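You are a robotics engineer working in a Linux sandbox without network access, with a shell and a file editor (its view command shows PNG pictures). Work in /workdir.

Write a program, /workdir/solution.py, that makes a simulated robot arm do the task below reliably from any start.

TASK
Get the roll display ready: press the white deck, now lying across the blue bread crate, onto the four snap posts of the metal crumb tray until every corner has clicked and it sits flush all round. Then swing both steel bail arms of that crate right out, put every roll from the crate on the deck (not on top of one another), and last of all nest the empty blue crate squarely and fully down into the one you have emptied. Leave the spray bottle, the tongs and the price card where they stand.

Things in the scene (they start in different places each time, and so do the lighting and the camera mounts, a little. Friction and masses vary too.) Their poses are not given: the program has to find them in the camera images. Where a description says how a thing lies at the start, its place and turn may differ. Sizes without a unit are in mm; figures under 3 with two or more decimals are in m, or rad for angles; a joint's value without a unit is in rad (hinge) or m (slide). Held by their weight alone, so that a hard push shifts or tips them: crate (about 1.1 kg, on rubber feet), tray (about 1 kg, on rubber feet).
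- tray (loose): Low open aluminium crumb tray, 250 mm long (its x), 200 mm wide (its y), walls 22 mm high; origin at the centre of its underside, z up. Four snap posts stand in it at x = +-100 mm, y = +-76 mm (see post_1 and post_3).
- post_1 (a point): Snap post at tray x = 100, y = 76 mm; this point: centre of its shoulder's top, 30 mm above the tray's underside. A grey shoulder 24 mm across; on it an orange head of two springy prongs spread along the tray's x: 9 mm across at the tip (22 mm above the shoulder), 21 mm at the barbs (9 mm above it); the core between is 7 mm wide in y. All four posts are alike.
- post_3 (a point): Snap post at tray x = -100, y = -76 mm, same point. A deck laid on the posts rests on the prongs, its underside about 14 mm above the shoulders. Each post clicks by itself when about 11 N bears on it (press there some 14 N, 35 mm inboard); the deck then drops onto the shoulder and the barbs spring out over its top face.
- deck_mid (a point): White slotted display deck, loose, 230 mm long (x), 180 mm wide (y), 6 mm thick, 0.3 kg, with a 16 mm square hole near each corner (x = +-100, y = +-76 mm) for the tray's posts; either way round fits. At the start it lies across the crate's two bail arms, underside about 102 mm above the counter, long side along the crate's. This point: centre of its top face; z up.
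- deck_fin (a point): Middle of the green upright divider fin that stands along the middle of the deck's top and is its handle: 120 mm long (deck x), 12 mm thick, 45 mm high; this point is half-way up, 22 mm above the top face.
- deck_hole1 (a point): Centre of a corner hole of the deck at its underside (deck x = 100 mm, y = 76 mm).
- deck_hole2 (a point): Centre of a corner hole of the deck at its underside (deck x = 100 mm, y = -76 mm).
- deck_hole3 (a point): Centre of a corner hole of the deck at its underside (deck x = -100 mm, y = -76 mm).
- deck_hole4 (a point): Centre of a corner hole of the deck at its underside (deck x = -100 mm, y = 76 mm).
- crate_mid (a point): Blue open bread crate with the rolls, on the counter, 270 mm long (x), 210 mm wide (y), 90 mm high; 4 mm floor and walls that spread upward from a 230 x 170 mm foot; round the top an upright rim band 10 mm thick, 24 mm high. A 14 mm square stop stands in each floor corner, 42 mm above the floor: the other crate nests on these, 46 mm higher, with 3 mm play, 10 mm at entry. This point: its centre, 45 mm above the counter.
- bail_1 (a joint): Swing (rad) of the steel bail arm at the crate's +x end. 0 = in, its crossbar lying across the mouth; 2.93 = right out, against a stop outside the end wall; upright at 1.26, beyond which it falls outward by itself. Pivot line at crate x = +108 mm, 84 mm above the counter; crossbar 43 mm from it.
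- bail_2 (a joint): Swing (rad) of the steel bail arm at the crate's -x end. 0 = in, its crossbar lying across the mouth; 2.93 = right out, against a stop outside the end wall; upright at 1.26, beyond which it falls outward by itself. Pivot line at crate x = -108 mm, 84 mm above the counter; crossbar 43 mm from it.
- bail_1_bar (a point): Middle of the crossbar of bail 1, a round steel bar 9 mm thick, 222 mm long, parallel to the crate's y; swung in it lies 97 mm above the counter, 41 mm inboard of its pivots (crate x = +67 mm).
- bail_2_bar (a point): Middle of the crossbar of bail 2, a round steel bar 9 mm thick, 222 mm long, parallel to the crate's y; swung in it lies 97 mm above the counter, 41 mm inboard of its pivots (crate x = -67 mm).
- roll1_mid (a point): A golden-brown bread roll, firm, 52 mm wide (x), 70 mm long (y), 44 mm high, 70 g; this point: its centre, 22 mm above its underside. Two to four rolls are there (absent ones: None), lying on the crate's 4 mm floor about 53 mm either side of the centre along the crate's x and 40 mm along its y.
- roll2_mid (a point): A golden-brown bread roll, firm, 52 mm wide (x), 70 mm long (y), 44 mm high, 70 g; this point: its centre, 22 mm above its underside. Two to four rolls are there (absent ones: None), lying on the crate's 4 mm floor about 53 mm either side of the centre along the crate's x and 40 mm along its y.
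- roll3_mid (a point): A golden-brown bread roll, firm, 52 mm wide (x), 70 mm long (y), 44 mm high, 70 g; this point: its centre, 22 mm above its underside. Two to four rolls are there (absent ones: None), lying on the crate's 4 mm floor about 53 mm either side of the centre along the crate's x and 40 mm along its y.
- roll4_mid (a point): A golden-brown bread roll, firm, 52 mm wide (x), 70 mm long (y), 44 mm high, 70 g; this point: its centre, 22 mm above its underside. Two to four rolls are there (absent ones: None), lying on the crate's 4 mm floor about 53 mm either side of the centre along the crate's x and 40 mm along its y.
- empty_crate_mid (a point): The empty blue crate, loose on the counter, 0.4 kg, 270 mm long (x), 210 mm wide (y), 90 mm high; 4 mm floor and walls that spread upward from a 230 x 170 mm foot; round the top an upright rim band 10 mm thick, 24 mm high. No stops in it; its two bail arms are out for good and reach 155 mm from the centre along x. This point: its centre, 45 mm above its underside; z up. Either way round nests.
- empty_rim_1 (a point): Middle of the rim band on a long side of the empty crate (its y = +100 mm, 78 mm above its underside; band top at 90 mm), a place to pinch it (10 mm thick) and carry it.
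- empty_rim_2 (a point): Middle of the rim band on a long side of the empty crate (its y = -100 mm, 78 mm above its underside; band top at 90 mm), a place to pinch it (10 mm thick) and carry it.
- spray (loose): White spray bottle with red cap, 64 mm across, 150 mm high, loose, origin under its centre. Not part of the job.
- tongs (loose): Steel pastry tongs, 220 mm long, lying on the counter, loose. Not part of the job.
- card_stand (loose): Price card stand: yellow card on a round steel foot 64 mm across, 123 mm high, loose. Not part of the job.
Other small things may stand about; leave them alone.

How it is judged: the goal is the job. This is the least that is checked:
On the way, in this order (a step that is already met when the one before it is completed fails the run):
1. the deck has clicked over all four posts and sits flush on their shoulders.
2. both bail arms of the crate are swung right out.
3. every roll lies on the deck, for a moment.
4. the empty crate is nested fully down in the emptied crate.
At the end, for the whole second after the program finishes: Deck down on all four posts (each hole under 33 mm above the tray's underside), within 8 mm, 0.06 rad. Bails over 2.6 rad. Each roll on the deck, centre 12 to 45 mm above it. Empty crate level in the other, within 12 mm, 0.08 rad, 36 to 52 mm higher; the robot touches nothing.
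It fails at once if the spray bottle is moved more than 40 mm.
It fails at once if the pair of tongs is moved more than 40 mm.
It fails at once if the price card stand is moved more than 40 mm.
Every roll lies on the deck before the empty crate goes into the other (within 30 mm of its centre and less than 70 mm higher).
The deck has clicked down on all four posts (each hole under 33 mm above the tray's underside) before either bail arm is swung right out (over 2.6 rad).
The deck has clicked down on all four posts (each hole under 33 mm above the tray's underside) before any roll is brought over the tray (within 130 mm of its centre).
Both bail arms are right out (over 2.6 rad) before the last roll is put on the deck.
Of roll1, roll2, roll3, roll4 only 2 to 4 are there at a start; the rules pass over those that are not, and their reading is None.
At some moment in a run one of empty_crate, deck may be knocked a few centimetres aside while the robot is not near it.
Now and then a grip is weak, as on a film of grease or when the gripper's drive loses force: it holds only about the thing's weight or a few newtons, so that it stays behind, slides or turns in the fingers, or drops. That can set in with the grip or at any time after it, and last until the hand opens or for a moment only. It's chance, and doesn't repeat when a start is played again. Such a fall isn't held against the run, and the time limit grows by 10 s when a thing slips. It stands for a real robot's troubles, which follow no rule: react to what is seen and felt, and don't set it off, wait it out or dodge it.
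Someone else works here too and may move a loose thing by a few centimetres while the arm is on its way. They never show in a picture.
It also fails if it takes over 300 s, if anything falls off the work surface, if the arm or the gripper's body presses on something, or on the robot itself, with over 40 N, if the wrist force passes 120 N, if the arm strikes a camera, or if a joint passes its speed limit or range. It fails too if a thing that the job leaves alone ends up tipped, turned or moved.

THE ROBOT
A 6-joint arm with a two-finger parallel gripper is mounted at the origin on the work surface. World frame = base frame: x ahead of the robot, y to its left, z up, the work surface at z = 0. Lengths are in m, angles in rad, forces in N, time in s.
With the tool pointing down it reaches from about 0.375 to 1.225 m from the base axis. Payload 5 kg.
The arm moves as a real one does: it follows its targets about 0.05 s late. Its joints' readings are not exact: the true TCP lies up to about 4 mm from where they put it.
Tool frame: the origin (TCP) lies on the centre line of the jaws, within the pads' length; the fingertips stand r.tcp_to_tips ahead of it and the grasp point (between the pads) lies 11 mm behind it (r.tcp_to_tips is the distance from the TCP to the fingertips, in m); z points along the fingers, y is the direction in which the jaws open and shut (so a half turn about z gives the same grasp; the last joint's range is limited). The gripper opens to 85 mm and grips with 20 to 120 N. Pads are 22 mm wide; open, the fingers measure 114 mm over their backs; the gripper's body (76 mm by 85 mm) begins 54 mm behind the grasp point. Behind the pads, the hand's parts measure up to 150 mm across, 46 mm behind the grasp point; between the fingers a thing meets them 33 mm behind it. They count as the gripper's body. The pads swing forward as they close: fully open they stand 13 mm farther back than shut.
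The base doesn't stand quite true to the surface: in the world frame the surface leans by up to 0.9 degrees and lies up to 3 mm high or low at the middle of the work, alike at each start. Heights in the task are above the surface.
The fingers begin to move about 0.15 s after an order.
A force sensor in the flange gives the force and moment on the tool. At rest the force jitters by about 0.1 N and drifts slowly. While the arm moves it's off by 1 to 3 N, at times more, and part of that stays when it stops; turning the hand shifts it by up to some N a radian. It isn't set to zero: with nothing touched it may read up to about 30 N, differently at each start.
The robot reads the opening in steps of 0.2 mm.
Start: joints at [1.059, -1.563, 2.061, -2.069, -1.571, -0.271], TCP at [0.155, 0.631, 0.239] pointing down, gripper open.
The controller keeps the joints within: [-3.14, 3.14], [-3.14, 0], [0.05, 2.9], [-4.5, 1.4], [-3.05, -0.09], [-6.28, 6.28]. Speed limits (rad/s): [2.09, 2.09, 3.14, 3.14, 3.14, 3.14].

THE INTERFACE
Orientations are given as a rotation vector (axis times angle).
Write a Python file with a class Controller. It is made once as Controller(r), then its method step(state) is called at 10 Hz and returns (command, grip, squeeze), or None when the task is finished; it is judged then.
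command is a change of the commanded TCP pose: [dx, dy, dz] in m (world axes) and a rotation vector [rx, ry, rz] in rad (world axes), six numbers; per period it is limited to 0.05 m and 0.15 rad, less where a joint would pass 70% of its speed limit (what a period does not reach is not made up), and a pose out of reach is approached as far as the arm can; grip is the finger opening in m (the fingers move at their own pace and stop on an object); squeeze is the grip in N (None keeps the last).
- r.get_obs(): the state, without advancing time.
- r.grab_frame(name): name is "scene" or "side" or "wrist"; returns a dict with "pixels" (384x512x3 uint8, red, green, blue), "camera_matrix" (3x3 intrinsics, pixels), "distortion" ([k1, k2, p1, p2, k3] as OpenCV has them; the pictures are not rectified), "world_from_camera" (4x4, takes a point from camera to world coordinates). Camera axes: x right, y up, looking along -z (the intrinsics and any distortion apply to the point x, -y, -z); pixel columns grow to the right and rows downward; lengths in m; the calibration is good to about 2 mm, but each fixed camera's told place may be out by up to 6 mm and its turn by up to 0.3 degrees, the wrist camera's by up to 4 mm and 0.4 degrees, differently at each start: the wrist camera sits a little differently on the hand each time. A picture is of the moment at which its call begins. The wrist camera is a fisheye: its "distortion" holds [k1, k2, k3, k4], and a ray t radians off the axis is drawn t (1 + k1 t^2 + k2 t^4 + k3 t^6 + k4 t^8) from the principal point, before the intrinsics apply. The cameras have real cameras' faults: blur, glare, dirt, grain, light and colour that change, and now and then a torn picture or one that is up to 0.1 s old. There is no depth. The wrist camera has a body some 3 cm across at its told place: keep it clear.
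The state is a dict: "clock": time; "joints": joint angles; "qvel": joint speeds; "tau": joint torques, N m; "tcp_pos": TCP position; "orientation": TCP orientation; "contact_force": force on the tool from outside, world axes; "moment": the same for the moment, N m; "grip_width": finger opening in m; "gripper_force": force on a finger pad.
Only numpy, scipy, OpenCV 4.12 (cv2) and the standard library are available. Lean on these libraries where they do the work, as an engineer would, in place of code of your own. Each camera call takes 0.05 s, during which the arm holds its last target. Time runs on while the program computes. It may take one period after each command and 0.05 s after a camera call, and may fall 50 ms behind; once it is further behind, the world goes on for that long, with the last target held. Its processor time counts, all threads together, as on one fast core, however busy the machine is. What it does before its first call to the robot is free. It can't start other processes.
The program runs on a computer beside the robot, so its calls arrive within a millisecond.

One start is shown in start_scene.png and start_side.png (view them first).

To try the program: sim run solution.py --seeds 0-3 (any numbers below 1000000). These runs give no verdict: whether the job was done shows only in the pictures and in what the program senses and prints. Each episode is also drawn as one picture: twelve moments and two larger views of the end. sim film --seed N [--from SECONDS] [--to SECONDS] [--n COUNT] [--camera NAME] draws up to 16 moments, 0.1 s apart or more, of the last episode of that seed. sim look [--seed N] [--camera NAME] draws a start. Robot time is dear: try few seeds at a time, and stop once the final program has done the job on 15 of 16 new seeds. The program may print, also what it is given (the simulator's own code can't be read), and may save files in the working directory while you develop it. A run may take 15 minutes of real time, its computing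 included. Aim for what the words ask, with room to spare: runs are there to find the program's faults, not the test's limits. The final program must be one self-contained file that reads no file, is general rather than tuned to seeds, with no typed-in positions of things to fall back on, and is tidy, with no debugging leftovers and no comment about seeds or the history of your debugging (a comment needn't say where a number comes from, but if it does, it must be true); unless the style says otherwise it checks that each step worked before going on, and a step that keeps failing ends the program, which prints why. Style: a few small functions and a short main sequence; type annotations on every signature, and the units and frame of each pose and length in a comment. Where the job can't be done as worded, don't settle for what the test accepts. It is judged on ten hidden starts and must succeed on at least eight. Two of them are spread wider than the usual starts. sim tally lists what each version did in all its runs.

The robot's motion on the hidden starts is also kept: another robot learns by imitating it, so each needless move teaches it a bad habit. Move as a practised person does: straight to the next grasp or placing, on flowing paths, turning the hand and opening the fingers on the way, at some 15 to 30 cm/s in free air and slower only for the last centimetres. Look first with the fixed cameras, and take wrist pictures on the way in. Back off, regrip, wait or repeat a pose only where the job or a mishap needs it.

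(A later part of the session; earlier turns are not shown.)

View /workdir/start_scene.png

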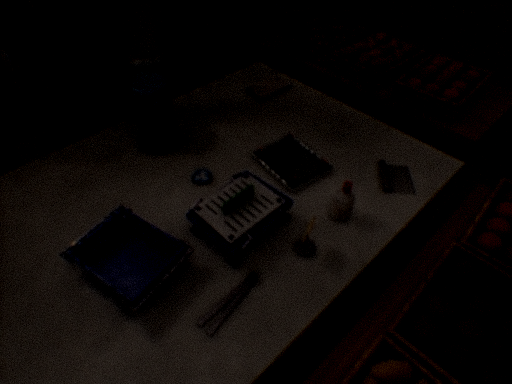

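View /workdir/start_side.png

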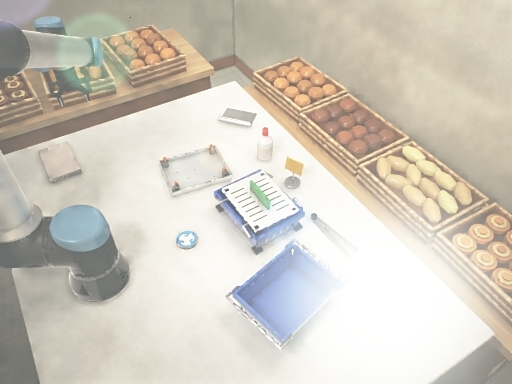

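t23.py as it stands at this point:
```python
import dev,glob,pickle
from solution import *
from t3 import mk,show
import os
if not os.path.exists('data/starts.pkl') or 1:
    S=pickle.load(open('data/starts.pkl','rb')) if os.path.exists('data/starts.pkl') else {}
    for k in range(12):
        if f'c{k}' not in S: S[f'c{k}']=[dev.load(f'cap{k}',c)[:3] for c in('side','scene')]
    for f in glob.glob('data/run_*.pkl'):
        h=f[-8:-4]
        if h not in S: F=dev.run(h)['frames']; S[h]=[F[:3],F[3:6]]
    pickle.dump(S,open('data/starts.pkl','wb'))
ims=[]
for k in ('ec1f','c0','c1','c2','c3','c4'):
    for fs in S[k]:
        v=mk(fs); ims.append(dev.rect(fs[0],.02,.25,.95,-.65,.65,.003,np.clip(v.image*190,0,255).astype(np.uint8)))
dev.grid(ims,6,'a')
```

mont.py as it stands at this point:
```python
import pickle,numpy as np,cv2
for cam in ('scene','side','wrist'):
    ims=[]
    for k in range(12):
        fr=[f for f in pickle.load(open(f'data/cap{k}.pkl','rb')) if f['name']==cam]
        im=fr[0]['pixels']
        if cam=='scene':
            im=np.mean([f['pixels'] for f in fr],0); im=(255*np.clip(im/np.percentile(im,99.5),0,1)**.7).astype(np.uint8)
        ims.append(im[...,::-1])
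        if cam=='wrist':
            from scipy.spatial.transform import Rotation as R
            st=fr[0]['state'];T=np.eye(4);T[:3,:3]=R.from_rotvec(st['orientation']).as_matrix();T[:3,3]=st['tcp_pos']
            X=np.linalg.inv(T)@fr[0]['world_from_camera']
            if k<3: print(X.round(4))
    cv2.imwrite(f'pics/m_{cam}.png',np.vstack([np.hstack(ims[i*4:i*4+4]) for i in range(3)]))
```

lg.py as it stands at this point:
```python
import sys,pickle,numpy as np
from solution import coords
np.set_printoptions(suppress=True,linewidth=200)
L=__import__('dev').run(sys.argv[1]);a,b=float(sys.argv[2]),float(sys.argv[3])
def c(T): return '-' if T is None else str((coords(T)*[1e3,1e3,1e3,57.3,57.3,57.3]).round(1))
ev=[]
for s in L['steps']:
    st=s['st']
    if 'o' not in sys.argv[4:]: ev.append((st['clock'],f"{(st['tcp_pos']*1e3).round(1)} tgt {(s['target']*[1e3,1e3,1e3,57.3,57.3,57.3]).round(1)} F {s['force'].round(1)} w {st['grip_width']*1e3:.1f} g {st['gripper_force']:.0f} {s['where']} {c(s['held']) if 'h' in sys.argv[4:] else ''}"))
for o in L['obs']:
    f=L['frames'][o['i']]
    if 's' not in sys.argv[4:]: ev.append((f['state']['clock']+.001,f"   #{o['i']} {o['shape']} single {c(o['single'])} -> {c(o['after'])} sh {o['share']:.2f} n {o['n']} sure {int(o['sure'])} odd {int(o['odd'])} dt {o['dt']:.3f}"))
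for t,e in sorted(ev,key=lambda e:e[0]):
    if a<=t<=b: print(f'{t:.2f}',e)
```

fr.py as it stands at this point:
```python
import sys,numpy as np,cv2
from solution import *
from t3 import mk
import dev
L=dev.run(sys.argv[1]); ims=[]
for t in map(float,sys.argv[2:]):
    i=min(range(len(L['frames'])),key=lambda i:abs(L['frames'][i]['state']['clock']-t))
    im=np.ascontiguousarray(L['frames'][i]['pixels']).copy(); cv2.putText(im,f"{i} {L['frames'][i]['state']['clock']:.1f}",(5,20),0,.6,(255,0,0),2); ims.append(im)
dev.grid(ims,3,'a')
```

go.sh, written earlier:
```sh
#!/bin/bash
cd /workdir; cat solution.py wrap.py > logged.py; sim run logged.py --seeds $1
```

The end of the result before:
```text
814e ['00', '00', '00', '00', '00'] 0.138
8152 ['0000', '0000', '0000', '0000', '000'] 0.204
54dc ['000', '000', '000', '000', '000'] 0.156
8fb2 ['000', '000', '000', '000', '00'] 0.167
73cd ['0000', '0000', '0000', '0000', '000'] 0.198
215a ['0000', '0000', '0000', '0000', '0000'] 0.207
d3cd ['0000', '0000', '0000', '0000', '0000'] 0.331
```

```bash
cd /workdir && python3 t23.py; rm data/run_*; ./go.sh 315,317,322-327 | grep -v "drawn\|mount"; cat > mont.py <<'E'
import sys,glob,os,cv2,numpy as np
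rows=[]
for s in sys.argv[1:]:
    a=cv2.imread(max(glob.glob(f'pics/film_*_{s}.png'),key=os.path.getmtime))
    cell=lambda k:cv2.resize(a[225*(k//4)+45:225*(k//4)+205,300*(k%4)+40:300*(k%4)+240],(300,240),interpolation=cv2.INTER_CUBIC)
    r=np.hstack([cell(3),cell(9),cell(10),cv2.resize(a[675:,:600],(320,240)),cv2.resize(a[755:1070,720:1140],(320,240))]).copy()
    cv2.putText(r,s,(5,25),0,.9,(0,0,255),2); rows.append(r)
cv2.imwrite('pics/a.png',np.vstack(rows))
E
python3 mont.py 315 317 322 323 324 325 326 327
```

View /workdir/pics/a.png

```text
seed 315: ran (47.8 s, 1.15 s of it while the program computed)
  peaks (forces smoothed over 0.04 s; joint_speed as a share of its limit): {'wrist_N': 60.53, 'joint_speed': 0.52}
  printed:
    log 814e
seed 317: ran (57.48 s, 1.33 s of it while the program computed)
  peaks (forces smoothed over 0.04 s; joint_speed as a share of its limit): {'wrist_N': 59.52, 'joint_speed': 0.56}; upsets: ['tray was moved 32 mm at 8.4 s']
  printed:
    log 41de
seed 322: ran (48.58 s, 0.97 s of it while the program computed)
  peaks (forces smoothed over 0.04 s; joint_speed as a share of its limit): {'wrist_N': 53.68, 'joint_speed': 0.53}
  printed:
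    log 3b55
seed 323: ran (49.82 s, 1.12 s of it while the program computed)
  peaks (forces smoothed over 0.04 s; joint_speed as a share of its limit): {'wrist_N': 53.53, 'joint_speed': 0.53}; upsets: ['deck knocked at 44.7 s']
  printed:
    log 8639
    41.2 s, trying to nest the empty crate: the hand ran into something
    44.1 s, trying to nest the empty crate: it is not to be seen where it should be
    45.5 s, trying to nest the empty crate: it is not to be seen where it should be
    47.0 s, trying to nest the empty crate: it is not to be seen where it should be
    48.4 s, trying to nest the empty crate: it is not to be seen where it should be
    Stopping: could not nest the empty crate in 5 tries
seed 324: ran (75.98 s, 1.33 s of it while the program computed)
  peaks (forces smoothed over 0.04 s; joint_speed as a share of its limit): {'wrist_N': 54.42, 'joint_speed': 0.49}; upsets: ['empty_crate knocked at 19.4 s']
  printed:
    log 27bb
    32.6 s, trying to move a roll: it slipped out of the fingers
seed 325: ran (63.26 s, 1.06 s of it while the program computed)
  peaks (forces smoothed over 0.04 s; joint_speed as a share of its limit): {'wrist_N': 55.11, 'joint_speed': 0.55}; upsets: ['tray was moved 24 mm at 9.0 s', 'deck knocked at 29.0 s']
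  printed:
    log a9f0
    12.9 s, trying to fit the deck: the deck is not on the posts
seed 326: ran (57.34 s, 0.89 s of it while the program computed)
  peaks (forces smoothed over 0.04 s; joint_speed as a share of its limit): {'wrist_N': 53.48, 'joint_speed': 0.58}; upsets: ['empty_crate knocked at 41.5 s']
  printed:
    log 60d2
seed 327: ran (72.9 s, 1.1 s of it while the program computed)
  peaks (forces smoothed over 0.04 s; joint_speed as a share of its limit): {'wrist_N': 53.53, 'joint_speed': 0.55}; upsets: ['tray was moved 25 mm at 2.3 s', 'empty_crate knocked at 17.7 s']
  printed:
    log e8db
8 run
```

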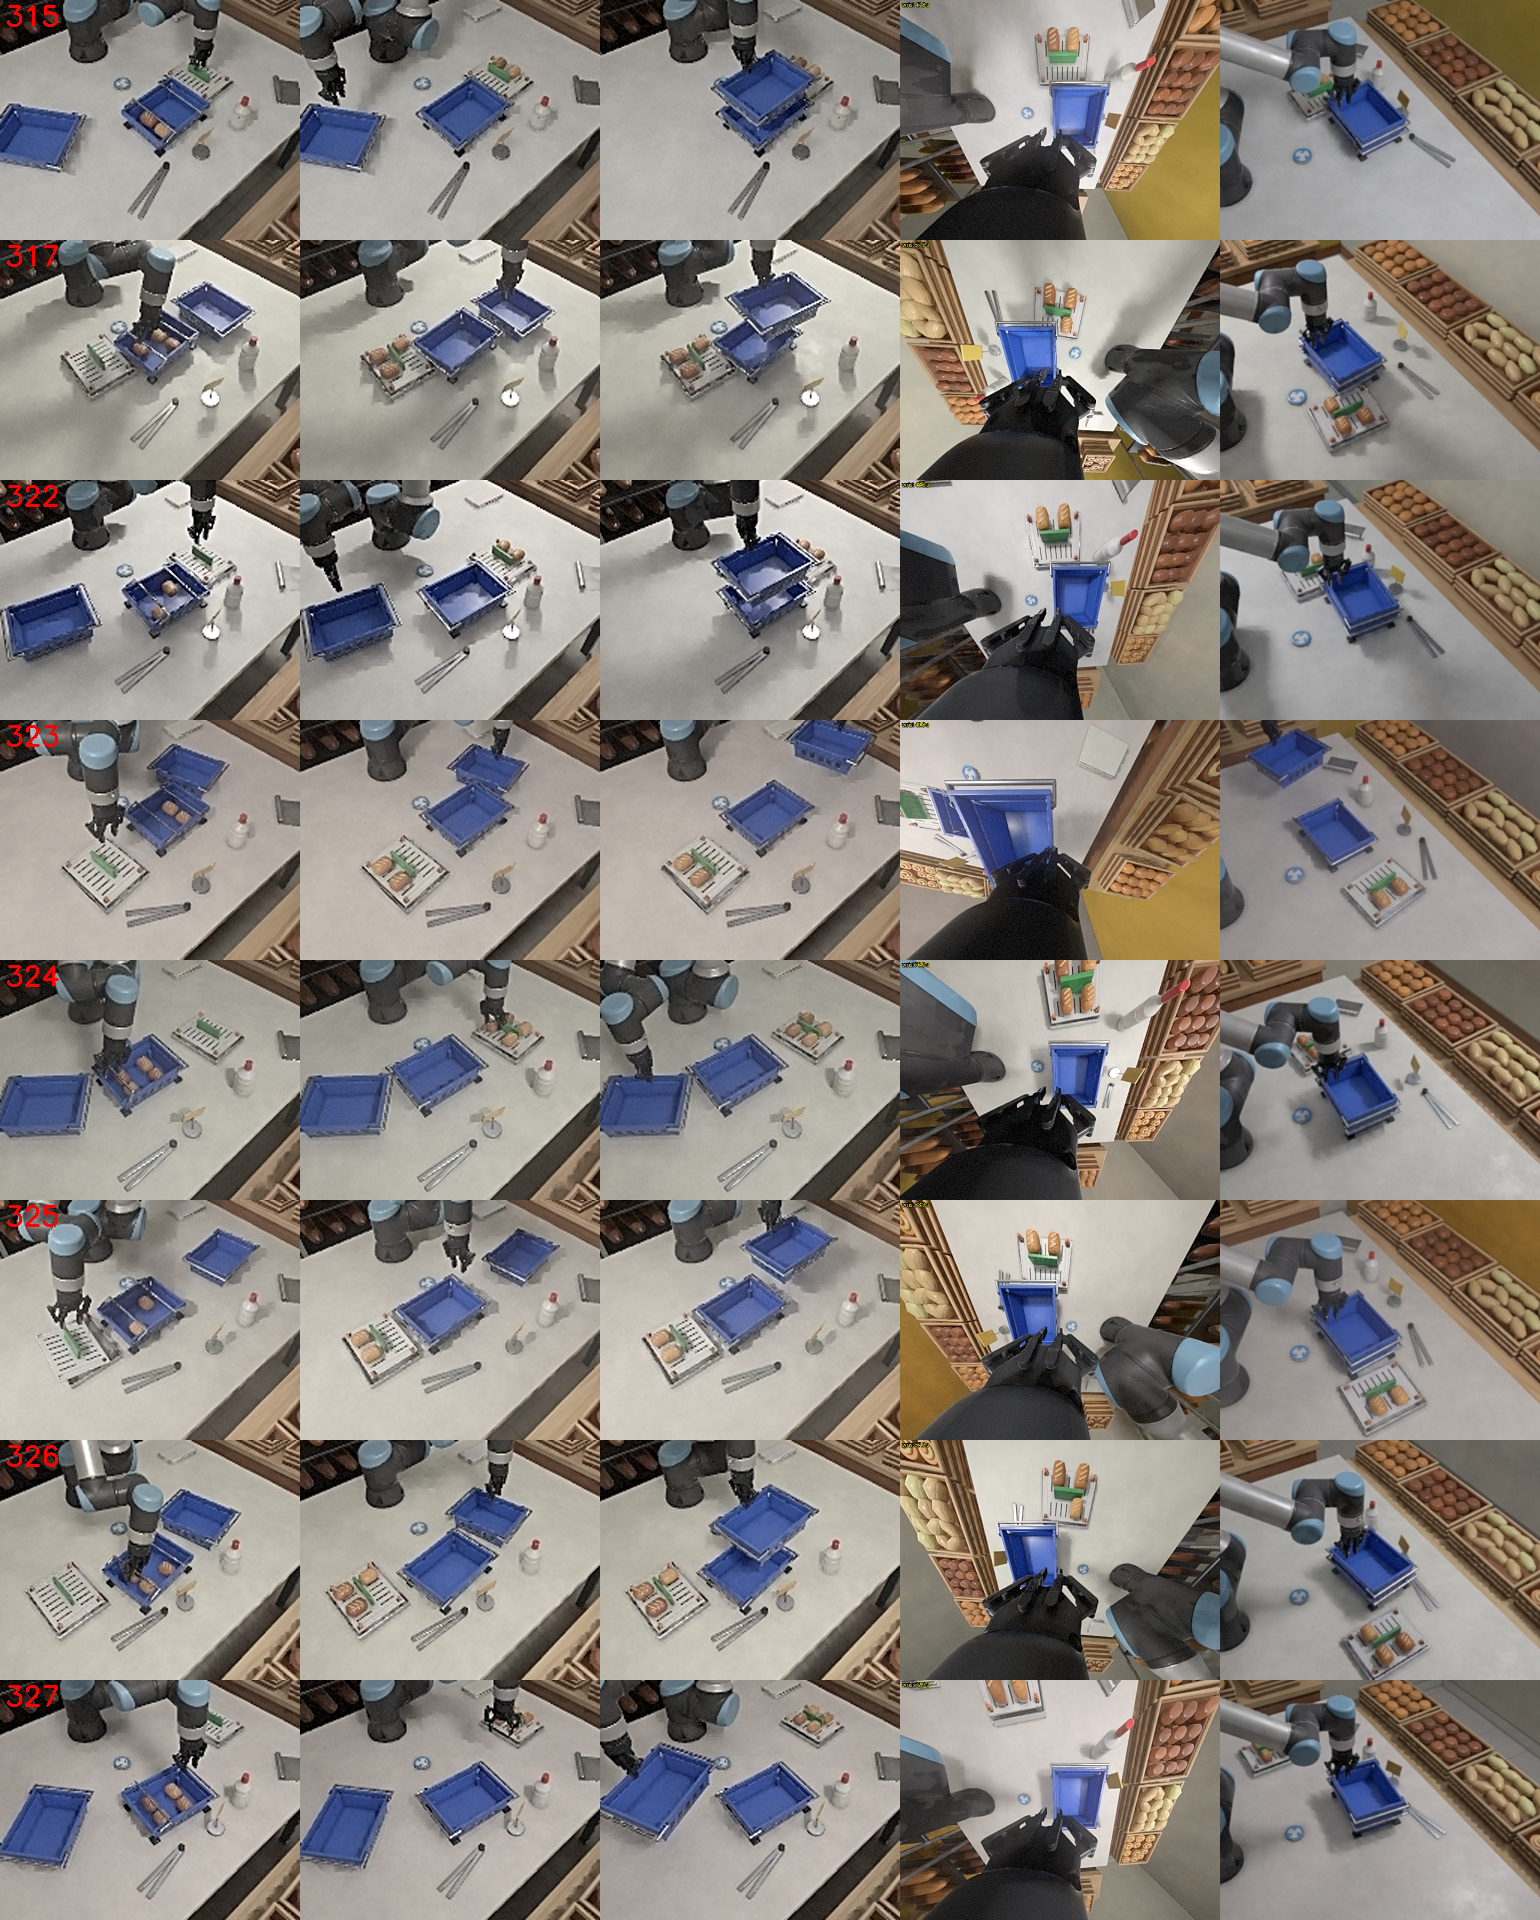

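```bash
cd /workdir && python3 lg.py 8639 38.5 44.2 h | ./sq | cut -c1-210 | awk '/#/||NR<45||NR%3==0'; python3 fr.py 8639 38.6 39.3 43.5; python3 lg.py a9f0 9.5 13 s h | ./sq | cut -c1-200 | awk 'NR%2'
```

View /workdir/pics/a.png

```text
38.52 [421.1 308.7 197.6] tgt [396.6 340.5 196.2 -162.4 0.3 -0.2] F [-0.1 1.3 0.4] w 36.1 g 0 /reach/move/run -
38.62 [404.4 330.5 196.6] tgt [380.4 362.9 196. -162.4 0.3 -0.2] F [-1.9 -0. -0.4] w 36.1 g 0 /reach/move/run -
38.62 #80 crate [371.2 324.6 -0.5 17.6 -0.3 0.2] -> [371.1 324.6 -0.6 17.6 -0.3 0.2] sh 0.97 n 104 sure 1 odd 0
38.77 [387.9 352.9 196.1] tgt [364.2 385.3 195.9 -162.4 0.3 -0.2] F [0.9 -0.6 0.2] w 36.1 g 0 /reach/move/run -
38.87 [371.8 375.1 195.9] tgt [352.2 402.1 195.8 -162.4 0.3 -0.2] F [-0.5 1.5 0.4] w 36.1 g 0 /reach -
38.87 #81 crate [371.5 325. 0.1 17.7 -0.4 0.2] -> [371.2 324.7 -0.6 17.6 -0.3 0.3] sh 0.94 n 95 sure 1 odd 0
39.02 [357.6 394.6 195.8] tgt [344.2 413.3 195.9 -162.4 0.3 -0.3] F [-0.3 0.9 0.2] w 36.1 g 0 /reach -
39.02 #82 crate [371.6 324.9 0. 17.8 -0.3 0.2] -> [371.3 324.8 -0.5 17.6 -0.3 0.3] sh 0.91 n 87 sure 1 odd 0
39.17 [347.8 408.3 195.9] tgt [340.3 418.9 192.6 -162.4 0.3 -0.3] F [-0.9 1. 0.6] w 36.1 g 0 /reach/move/run -
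39.17 #83 crate [371.5 326.2 1.3 17.7 -0.3 0.1] -> [371.3 324.8 -0.5 17.7 -0.3 0.3] sh 0.87 n 90 sure 1 odd 0
39.32 [342.1 416.5 194.3] tgt [340.3 418.9 186. -162.4 0.3 -0.3] F [-1.2 1.3 0.7] w 36.1 g 0 /reach/move/run -
39.32 #84 crate [371.5 325.7 0.9 17.7 -0.3 0.1] -> [371.4 324.8 -0.4 17.7 -0.3 0.3] sh 0.88 n 90 sure 1 odd 0
39.47 [340.4 419.1 189.3] tgt [340.3 419. 176. -162.4 0.3 -0.3] F [-1.3 2.4 1.4] w 36.1 g 0 /reach/move/run -
39.57 [340.4 419.1 180.8] tgt [340.4 419.1 162.8 -162.4 0.3 -0.3] F [-1.2 1.4 1.6] w 36.1 g 0 /reach/move/run -
39.57 #85 crate [371.6 325.3 0.6 17.7 -0.3 0.1] -> [371.4 324.8 -0.3 17.7 -0.3 0.3] sh 0.88 n 88 sure 1 odd 0
39.72 [340.6 419.2 169.1] tgt [340.5 419.2 149.5 -162.4 0.3 -0.3] F [-0.6 1.1 1.2] w 36.1 g 0 /reach/move/run -
39.82 [340.5 419.2 155.6] tgt [340.5 419.3 136.2 -162.4 0.3 -0.3] F [-1.6 2. 1.7] w 36.1 g 0 /reach/move/run -
39.82 #86 crate [371.7 324.8 0. 17.7 -0.3 0.2] -> [371.4 324.9 -0.2 17.7 -0.3 0.3] sh 0.89 n 87 sure 1 odd 0
39.97 [340.7 419.4 142.4] tgt [340.6 419.3 123.8 -162.4 0.3 -0.3] F [-1.6 1.7 1.4] w 36.1 g 0 /reach/move/run -
40.07 [340.6 419.3 129.5] tgt [340.6 419.4 112.2 -162.4 0.3 -0.3] F [-2.3 1.8 0.4] w 36.1 g 0 /reach/move/run -
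40.17 [340.6 419.4 117.4] tgt [340.7 419.5 101.3 -162.4 0.3 -0.3] F [-1.2 1.4 0.6] w 36.1 g 0 /reach/move/run -
40.27 [340.7 419.5 106.2] tgt [340.7 419.6 91.3 -162.4 0.3 -0.3] F [-1.8 2.5 0.6] w 36.1 g 0 /reach/move/run -
40.37 [340.7 419.5 95.8] tgt [340.8 419.6 83.8 -162.4 0.3 -0.3] F [-2. 1.8 0.7] w 36.1 g 0 /reach/run -
40.47 [340.7 419.5 87.1] tgt [340.8 419.6 78.8 -162.4 0.3 -0.3] F [-1.5 1.7 0.5] w 36.1 g 0 /reach/run -
40.57 [340.7 419.6 81. ] tgt [340.8 419.7 76.3 -162.4 0.3 -0.3] F [-1.7 2.8 0.7] w 36.1 g 0 /pinch/grip -
40.67 [340.7 419.6 77.3] tgt [340.8 419.7 76.3 -162.4 0.3 -0.3] F [-2.1 2. -0. ] w 36.1 g 0 /pinch/grip -
40.77 [340.7 419.6 76.2] tgt [340.8 419.7 76.3 -162.4 0.3 -0.3] F [-1.6 1.5 0.5] w 30.1 g 0 /pinch/grip -
40.87 [340.8 419.6 76.3] tgt [340.8 419.7 76.3 -162.4 0.3 -0.3] F [-1.5 1.4 0.1] w 15.2 g 0 /pinch/grip -
40.97 [341.3 419.9 76.8] tgt [340.8 419.7 76.3 -162.4 0.3 -0.3] F [-7.3 20.8 15.9] w 6.8 g 123 /pinch/grip -
41.07 [341.7 420.1 77.2] tgt [340.8 419.7 82.8 -162.4 0.3 -0.3] F [0.4 -0.1 12.8] w 7.0 g 176 /bring_crate/lift/move/run [1.1 100.1 -76.8 -180. 0.1 -0. ]
41.17 [340.7 419.5 79.7] tgt [340.7 419.5 83.4 -162.4 0.3 -0.3] F [-2.3 1.8 -5.4] w 7.0 g 163 back_off [1.1 100.1 -76.8 -180. 0.1 -0. ]
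41.27 [340.6 419.6 83.1] tgt [340.7 419.5 90.9 -162.4 0.3 -0.3] F [-1.6 1.3 -3.7] w 7.0 g 163 back_off [1.1 100.1 -76.8 -180. 0.1 -0. ]
41.37 [340.2 419.3 87. ] tgt [340.7 419.5 102.2 -162.4 0.3 -0.3] F [-1.5 2.1 -4.4] w 7.0 g 163 back_off [1.1 100.1 -76.8 -180. 0.1 -0. ]
41.47 [340.2 419.3 96.5] tgt [340.7 419.5 117.3 -162.4 0.3 -0.3] F [-1.5 1.9 -4.1] w 7.0 g 163 back_off [1.1 100.1 -76.8 -180. 0.1 -0. ]
41.57 [340.3 419.3 109.9] tgt [340.7 419.5 132.3 -162.4 0.3 -0.3] F [-1.9 2.8 -4. ] w 7.0 g 163 back_off [1.1 100.1 -76.8 -180. 0.1 -0. ]
41.67 [340.4 419.4 125.1] tgt [340.7 419.5 147.4 -162.4 0.3 -0.3] F [-1.6 2.3 -3.7] w 7.0 g 163 back_off [1.1 100.1 -76.8 -180. 0.1 -0. ]
41.77 [340.4 419.5 140.2] tgt [340.7 419.5 162.4 -162.4 0.3 -0.3] F [-1.4 1.1 -4.7] w 7.0 g 163 back_off [1.1 100.1 -76.8 -180. 0.1 -0. ]
41.87 [340.4 419.5 155.3] tgt [340.7 419.5 177.4 -162.4 0.3 -0.3] F [-1.7 2. -4.2] w 7.0 g 163 back_off [1.1 100.1 -76.8 -180. 0.1 -0. ]
41.97 [340.4 419.5 170.3] tgt [345.4 423.1 190.4 -162.4 0.3 -0.3] F [-1.3 2.4 -4.3] w 7.0 g 163 /step_back/carry/move/run [1.1 100.1 -76.8 -180. 0.1 -0. ]
42.07 [342.9 421.4 184.3] tgt [354.9 430.8 202.1 -162.2 0.2 -0.3] F [-1.4 1. -4.8] w 7.0 g 163 /step_back/carry/move/run [2.5 102.3 -79.9 179.5 -0.3 -0. ]
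42.22 [349.9 427. 196.1] tgt [369.2 442.2 211.7 -162.1 0.1 -0.3] F [-1.7 1.4 -5.3] w 7.0 g 163 /step_back/carry/move/run [2.5 102.3 -79.9 179.5 -0.3 -0. ]
42.32 [362.3 436.8 207. ] tgt [388.2 457.1 219.1 -162. -0.1 -0.3] F [-2.2 1.3 -3.8] w 7.0 g 163 /step_back/carry/move/run [2.1 102.6 -79.4 179.5 -0.6 -0.1]
42.47 [378.8 450. 215.2] tgt [407.2 472. 226.6 -161.9 -0.2 -0.3] F [-3.6 0.8 -4.6] w 7.0 g 163 /step_back/carry/move/run [2.1 102.6 -79.4 179.5 -0.6 -0.1]
42.57 [398.2 465.1 222.9] tgt [426.1 486.3 233.3 -161.8 -0.2 -0.4] F [-2.2 3. -4.3] w 7.0 g 163 /step_back/carry/move/run [2.3 102.6 -79.6 179.5 -0.3 -0.1]
42.72 [416.9 479.6 229.6] tgt [445. 500.6 240. -161.8 -0.3 -0.4] F [-3.3 1.3 -4.2] w 7.0 g 163 /step_back/carry/move/run [2.3 102.6 -79.6 179.5 -0.3 -0.1]
42.87 #91 crate - -> [528.1 65.2 2.8 94. -0.2 -0.2] sh 0.00 n 0 sure 0 odd 0
43.02 [452. 506.1 242. ] tgt [468.5 518.4 248.7 -161.8 -0. -0.4] F [-3. 1. -4.1] w 7.0 g 163 /confirm [2.6 102.5 -79.8 179.4 -0.2 -0.1]
43.02 #92 crate - -> [528.1 65.2 2.8 94. -0.2 -0.2] sh 0.00 n 0 sure 0 odd 0
43.17 #93 crate - -> [528.1 65.2 2.8 94. -0.2 -0.2] sh 0.00 n 0 sure 0 odd 0
43.32 #94 crate - -> [528.1 65.2 2.8 94. -0.2 -0.2] sh 0.00 n 0 sure 0 odd 0
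43.47 [473.1 521.9 250.1] tgt [473.2 522. 250.5 -161.8 0. -0.4] F [-1.8 1.4 -3.8] w 7.0 g 163 /confirm [2.1 102.3 -79.9 179.4 -1.4 0.2]
43.47 #95 crate - -> [528.1 65.2 2.8 94. -0.2 -0.2] sh 0.00 n 0 sure 0 odd 0
43.62 #96 crate - -> [528.1 65.2 2.8 94. -0.2 -0.2] sh 0.00 n 0 sure 0 odd 0
43.77 #97 crate - -> [528.1 65.2 2.8 94. -0.2 -0.2] sh 0.00 n 0 sure 0 odd 0
43.92 [473. 521.9 250.1] tgt [473.2 522. 250.5 -161.8 0. -0.4] F [-2.1 1.3 -3.4] w 7.0 g 163 /confirm [1.9 102.3 -79.6 179.5 -1.5 0.2]
43.92 #98 crate - -> [528.1 65.2 2.8 94. -0.2 -0.2] sh 0.00 n 0 sure 0 odd 0
44.17 [472.9 521.8 249.9] tgt [473. 521.8 250.1 -161.8 -0. -0.4] F [-2. 1.4 -3.6] w 7.0 g 163 /step_back/carry/move/run [1.9 102.3 -79.6 179.5 -1.5 0.2]
9.55 [483.5 -367.8 136.8] tgt [483.6 -367.2 104.3 -1.4 -0.3 0.3] F [-13.6 10.1 11.6] w 11.3 g 51 /snap_deck/set_down/run [-1.8 0.6 -16.5 -0.3 0.3 -0.2]
9.75 [483.3 -366.6 96.3] tgt [483.7 -366.7 84.3 -1.4 -0.3 0.3] F [-13.4 12. 10.7] w 11.3 g 51 /snap_deck/set_down/run [-1.8 0.6 -16.5 -0.3 0.3 -0.2]
9.95 [483.4 -366.3 82.3] tgt [483.7 -366.7 79.3 -1.4 -0.3 0.3] F [-0.3 0.6 -0.1] w 11.3 g 54 /snap_deck/set_down/press [-1.8 0.6 -16.5 -0.3 0.3 -0.2]
10.15 [483.6 -366.5 77.7] tgt [483.7 -366.7 74.3 -1.4 -0.3 0.3] F [-0.1 2. 3.9] w 11.3 g 54 /snap_deck/set_down/press [-1.8 0.6 -16.5 -0.3 0.3 -0.2]
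10.35 [483.9 -366.9 73.6] tgt [483.7 -366.6 70.5 -1.4 -0.3 0.3] F [-0.8 2.6 9.1] w 11.3 g 59 /snap_deck/set_down/press [-1.8 0.6 -16.5 -0.3 0.3 -0.2]
10.55 [483.9 -366.9 69.8] tgt [483.7 -366.6 66.6 -1.4 -0.3 0.3] F [0. 2.5 9.5] w 11.3 g 59 /snap_deck/set_down/press [-1.8 0.6 -16.5 -0.3 0.3 -0.2]
10.75 [484.2 -367.3 66.4] tgt [483.5 -366.2 63.6 -1.4 -0.3 0.3] F [-4.1 8.7 31. ] w 11.3 g 73 /snap_deck/press [-1.8 0.6 -16.5 -0.3 0.3 -0.2]
10.95 [484.6 -367.4 64.8] tgt [483.4 -365.5 61.6 -1.4 -0.3 0.3] F [-0.7 7.4 34.6] w 12.3 g 56 /snap_deck/press [-1.8 0.6 -16.5 -0.3 0.3 -0.2]
11.15 [484.6 -366.7 62.9] tgt [483.3 -364.6 59.7 -1.4 -0.3 0.3] F [-0.4 10.3 36.1] w 13.7 g 56 /snap_deck/press [-1.8 0.6 -16.5 -0.3 0.3 -0.2]
11.35 [484.7 -365.8 61.1] tgt [483.3 -363.6 57.8 -1.4 -0.3 0.3] F [-0.3 9.9 37.1] w 15.2 g 56 /snap_deck/press [-1.8 0.6 -16.5 -0.3 0.3 -0.2]
11.55 [484.7 -364.9 59.3] tgt [483.3 -362.7 55.9 -1.4 -0.3 0.3] F [-0. 8.5 36.5] w 16.8 g 56 /snap_deck/press [-1.8 0.6 -16.5 -0.3 0.3 -0.2]
11.75 [484.7 -364.1 57.4] tgt [483.2 -362. 54.1 -1.4 -0.3 0.3] F [-0.5 8.4 39.1] w 18.5 g 56 /snap_deck/press [-1.8 0.6 -16.5 -0.3 0.3 -0.2]
11.95 [485.1 -364.1 56.7] tgt [485.1 -364.1 56.7 -1.4 -0.5 -0. ] F [-2.9 9.2 56.1] w 18.9 g 57 /snap_deck/release/grip -
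12.15 [485.9 -364.6 57.8] tgt [485.1 -364.1 56.7 -1.4 -0.5 -0. ] F [-2.8 11. 21.7] w 24.6 g 11 /snap_deck/release/grip -
12.35 [485.1 -364. 60.1] tgt [485.1 -364.1 75.4 -1.4 -0.5 -0. ] F [-0.7 1.4 3.1] w 40.0 g 0 /snap_deck/release -
12.55 [484.9 -363.9 85.2] tgt [485.1 -364.1 119.2 -1.4 -0.5 -0. ] F [-0.4 -0.2 3.8] w 40.0 g 0 /snap_deck/release/run -
12.75 [485.1 -364.2 132.7] tgt [485.1 -364.1 162.9 -1.4 -0.5 -0. ] F [-0.5 0.5 3.2] w 40.0 g 0 /seat_corners/confirm -
```

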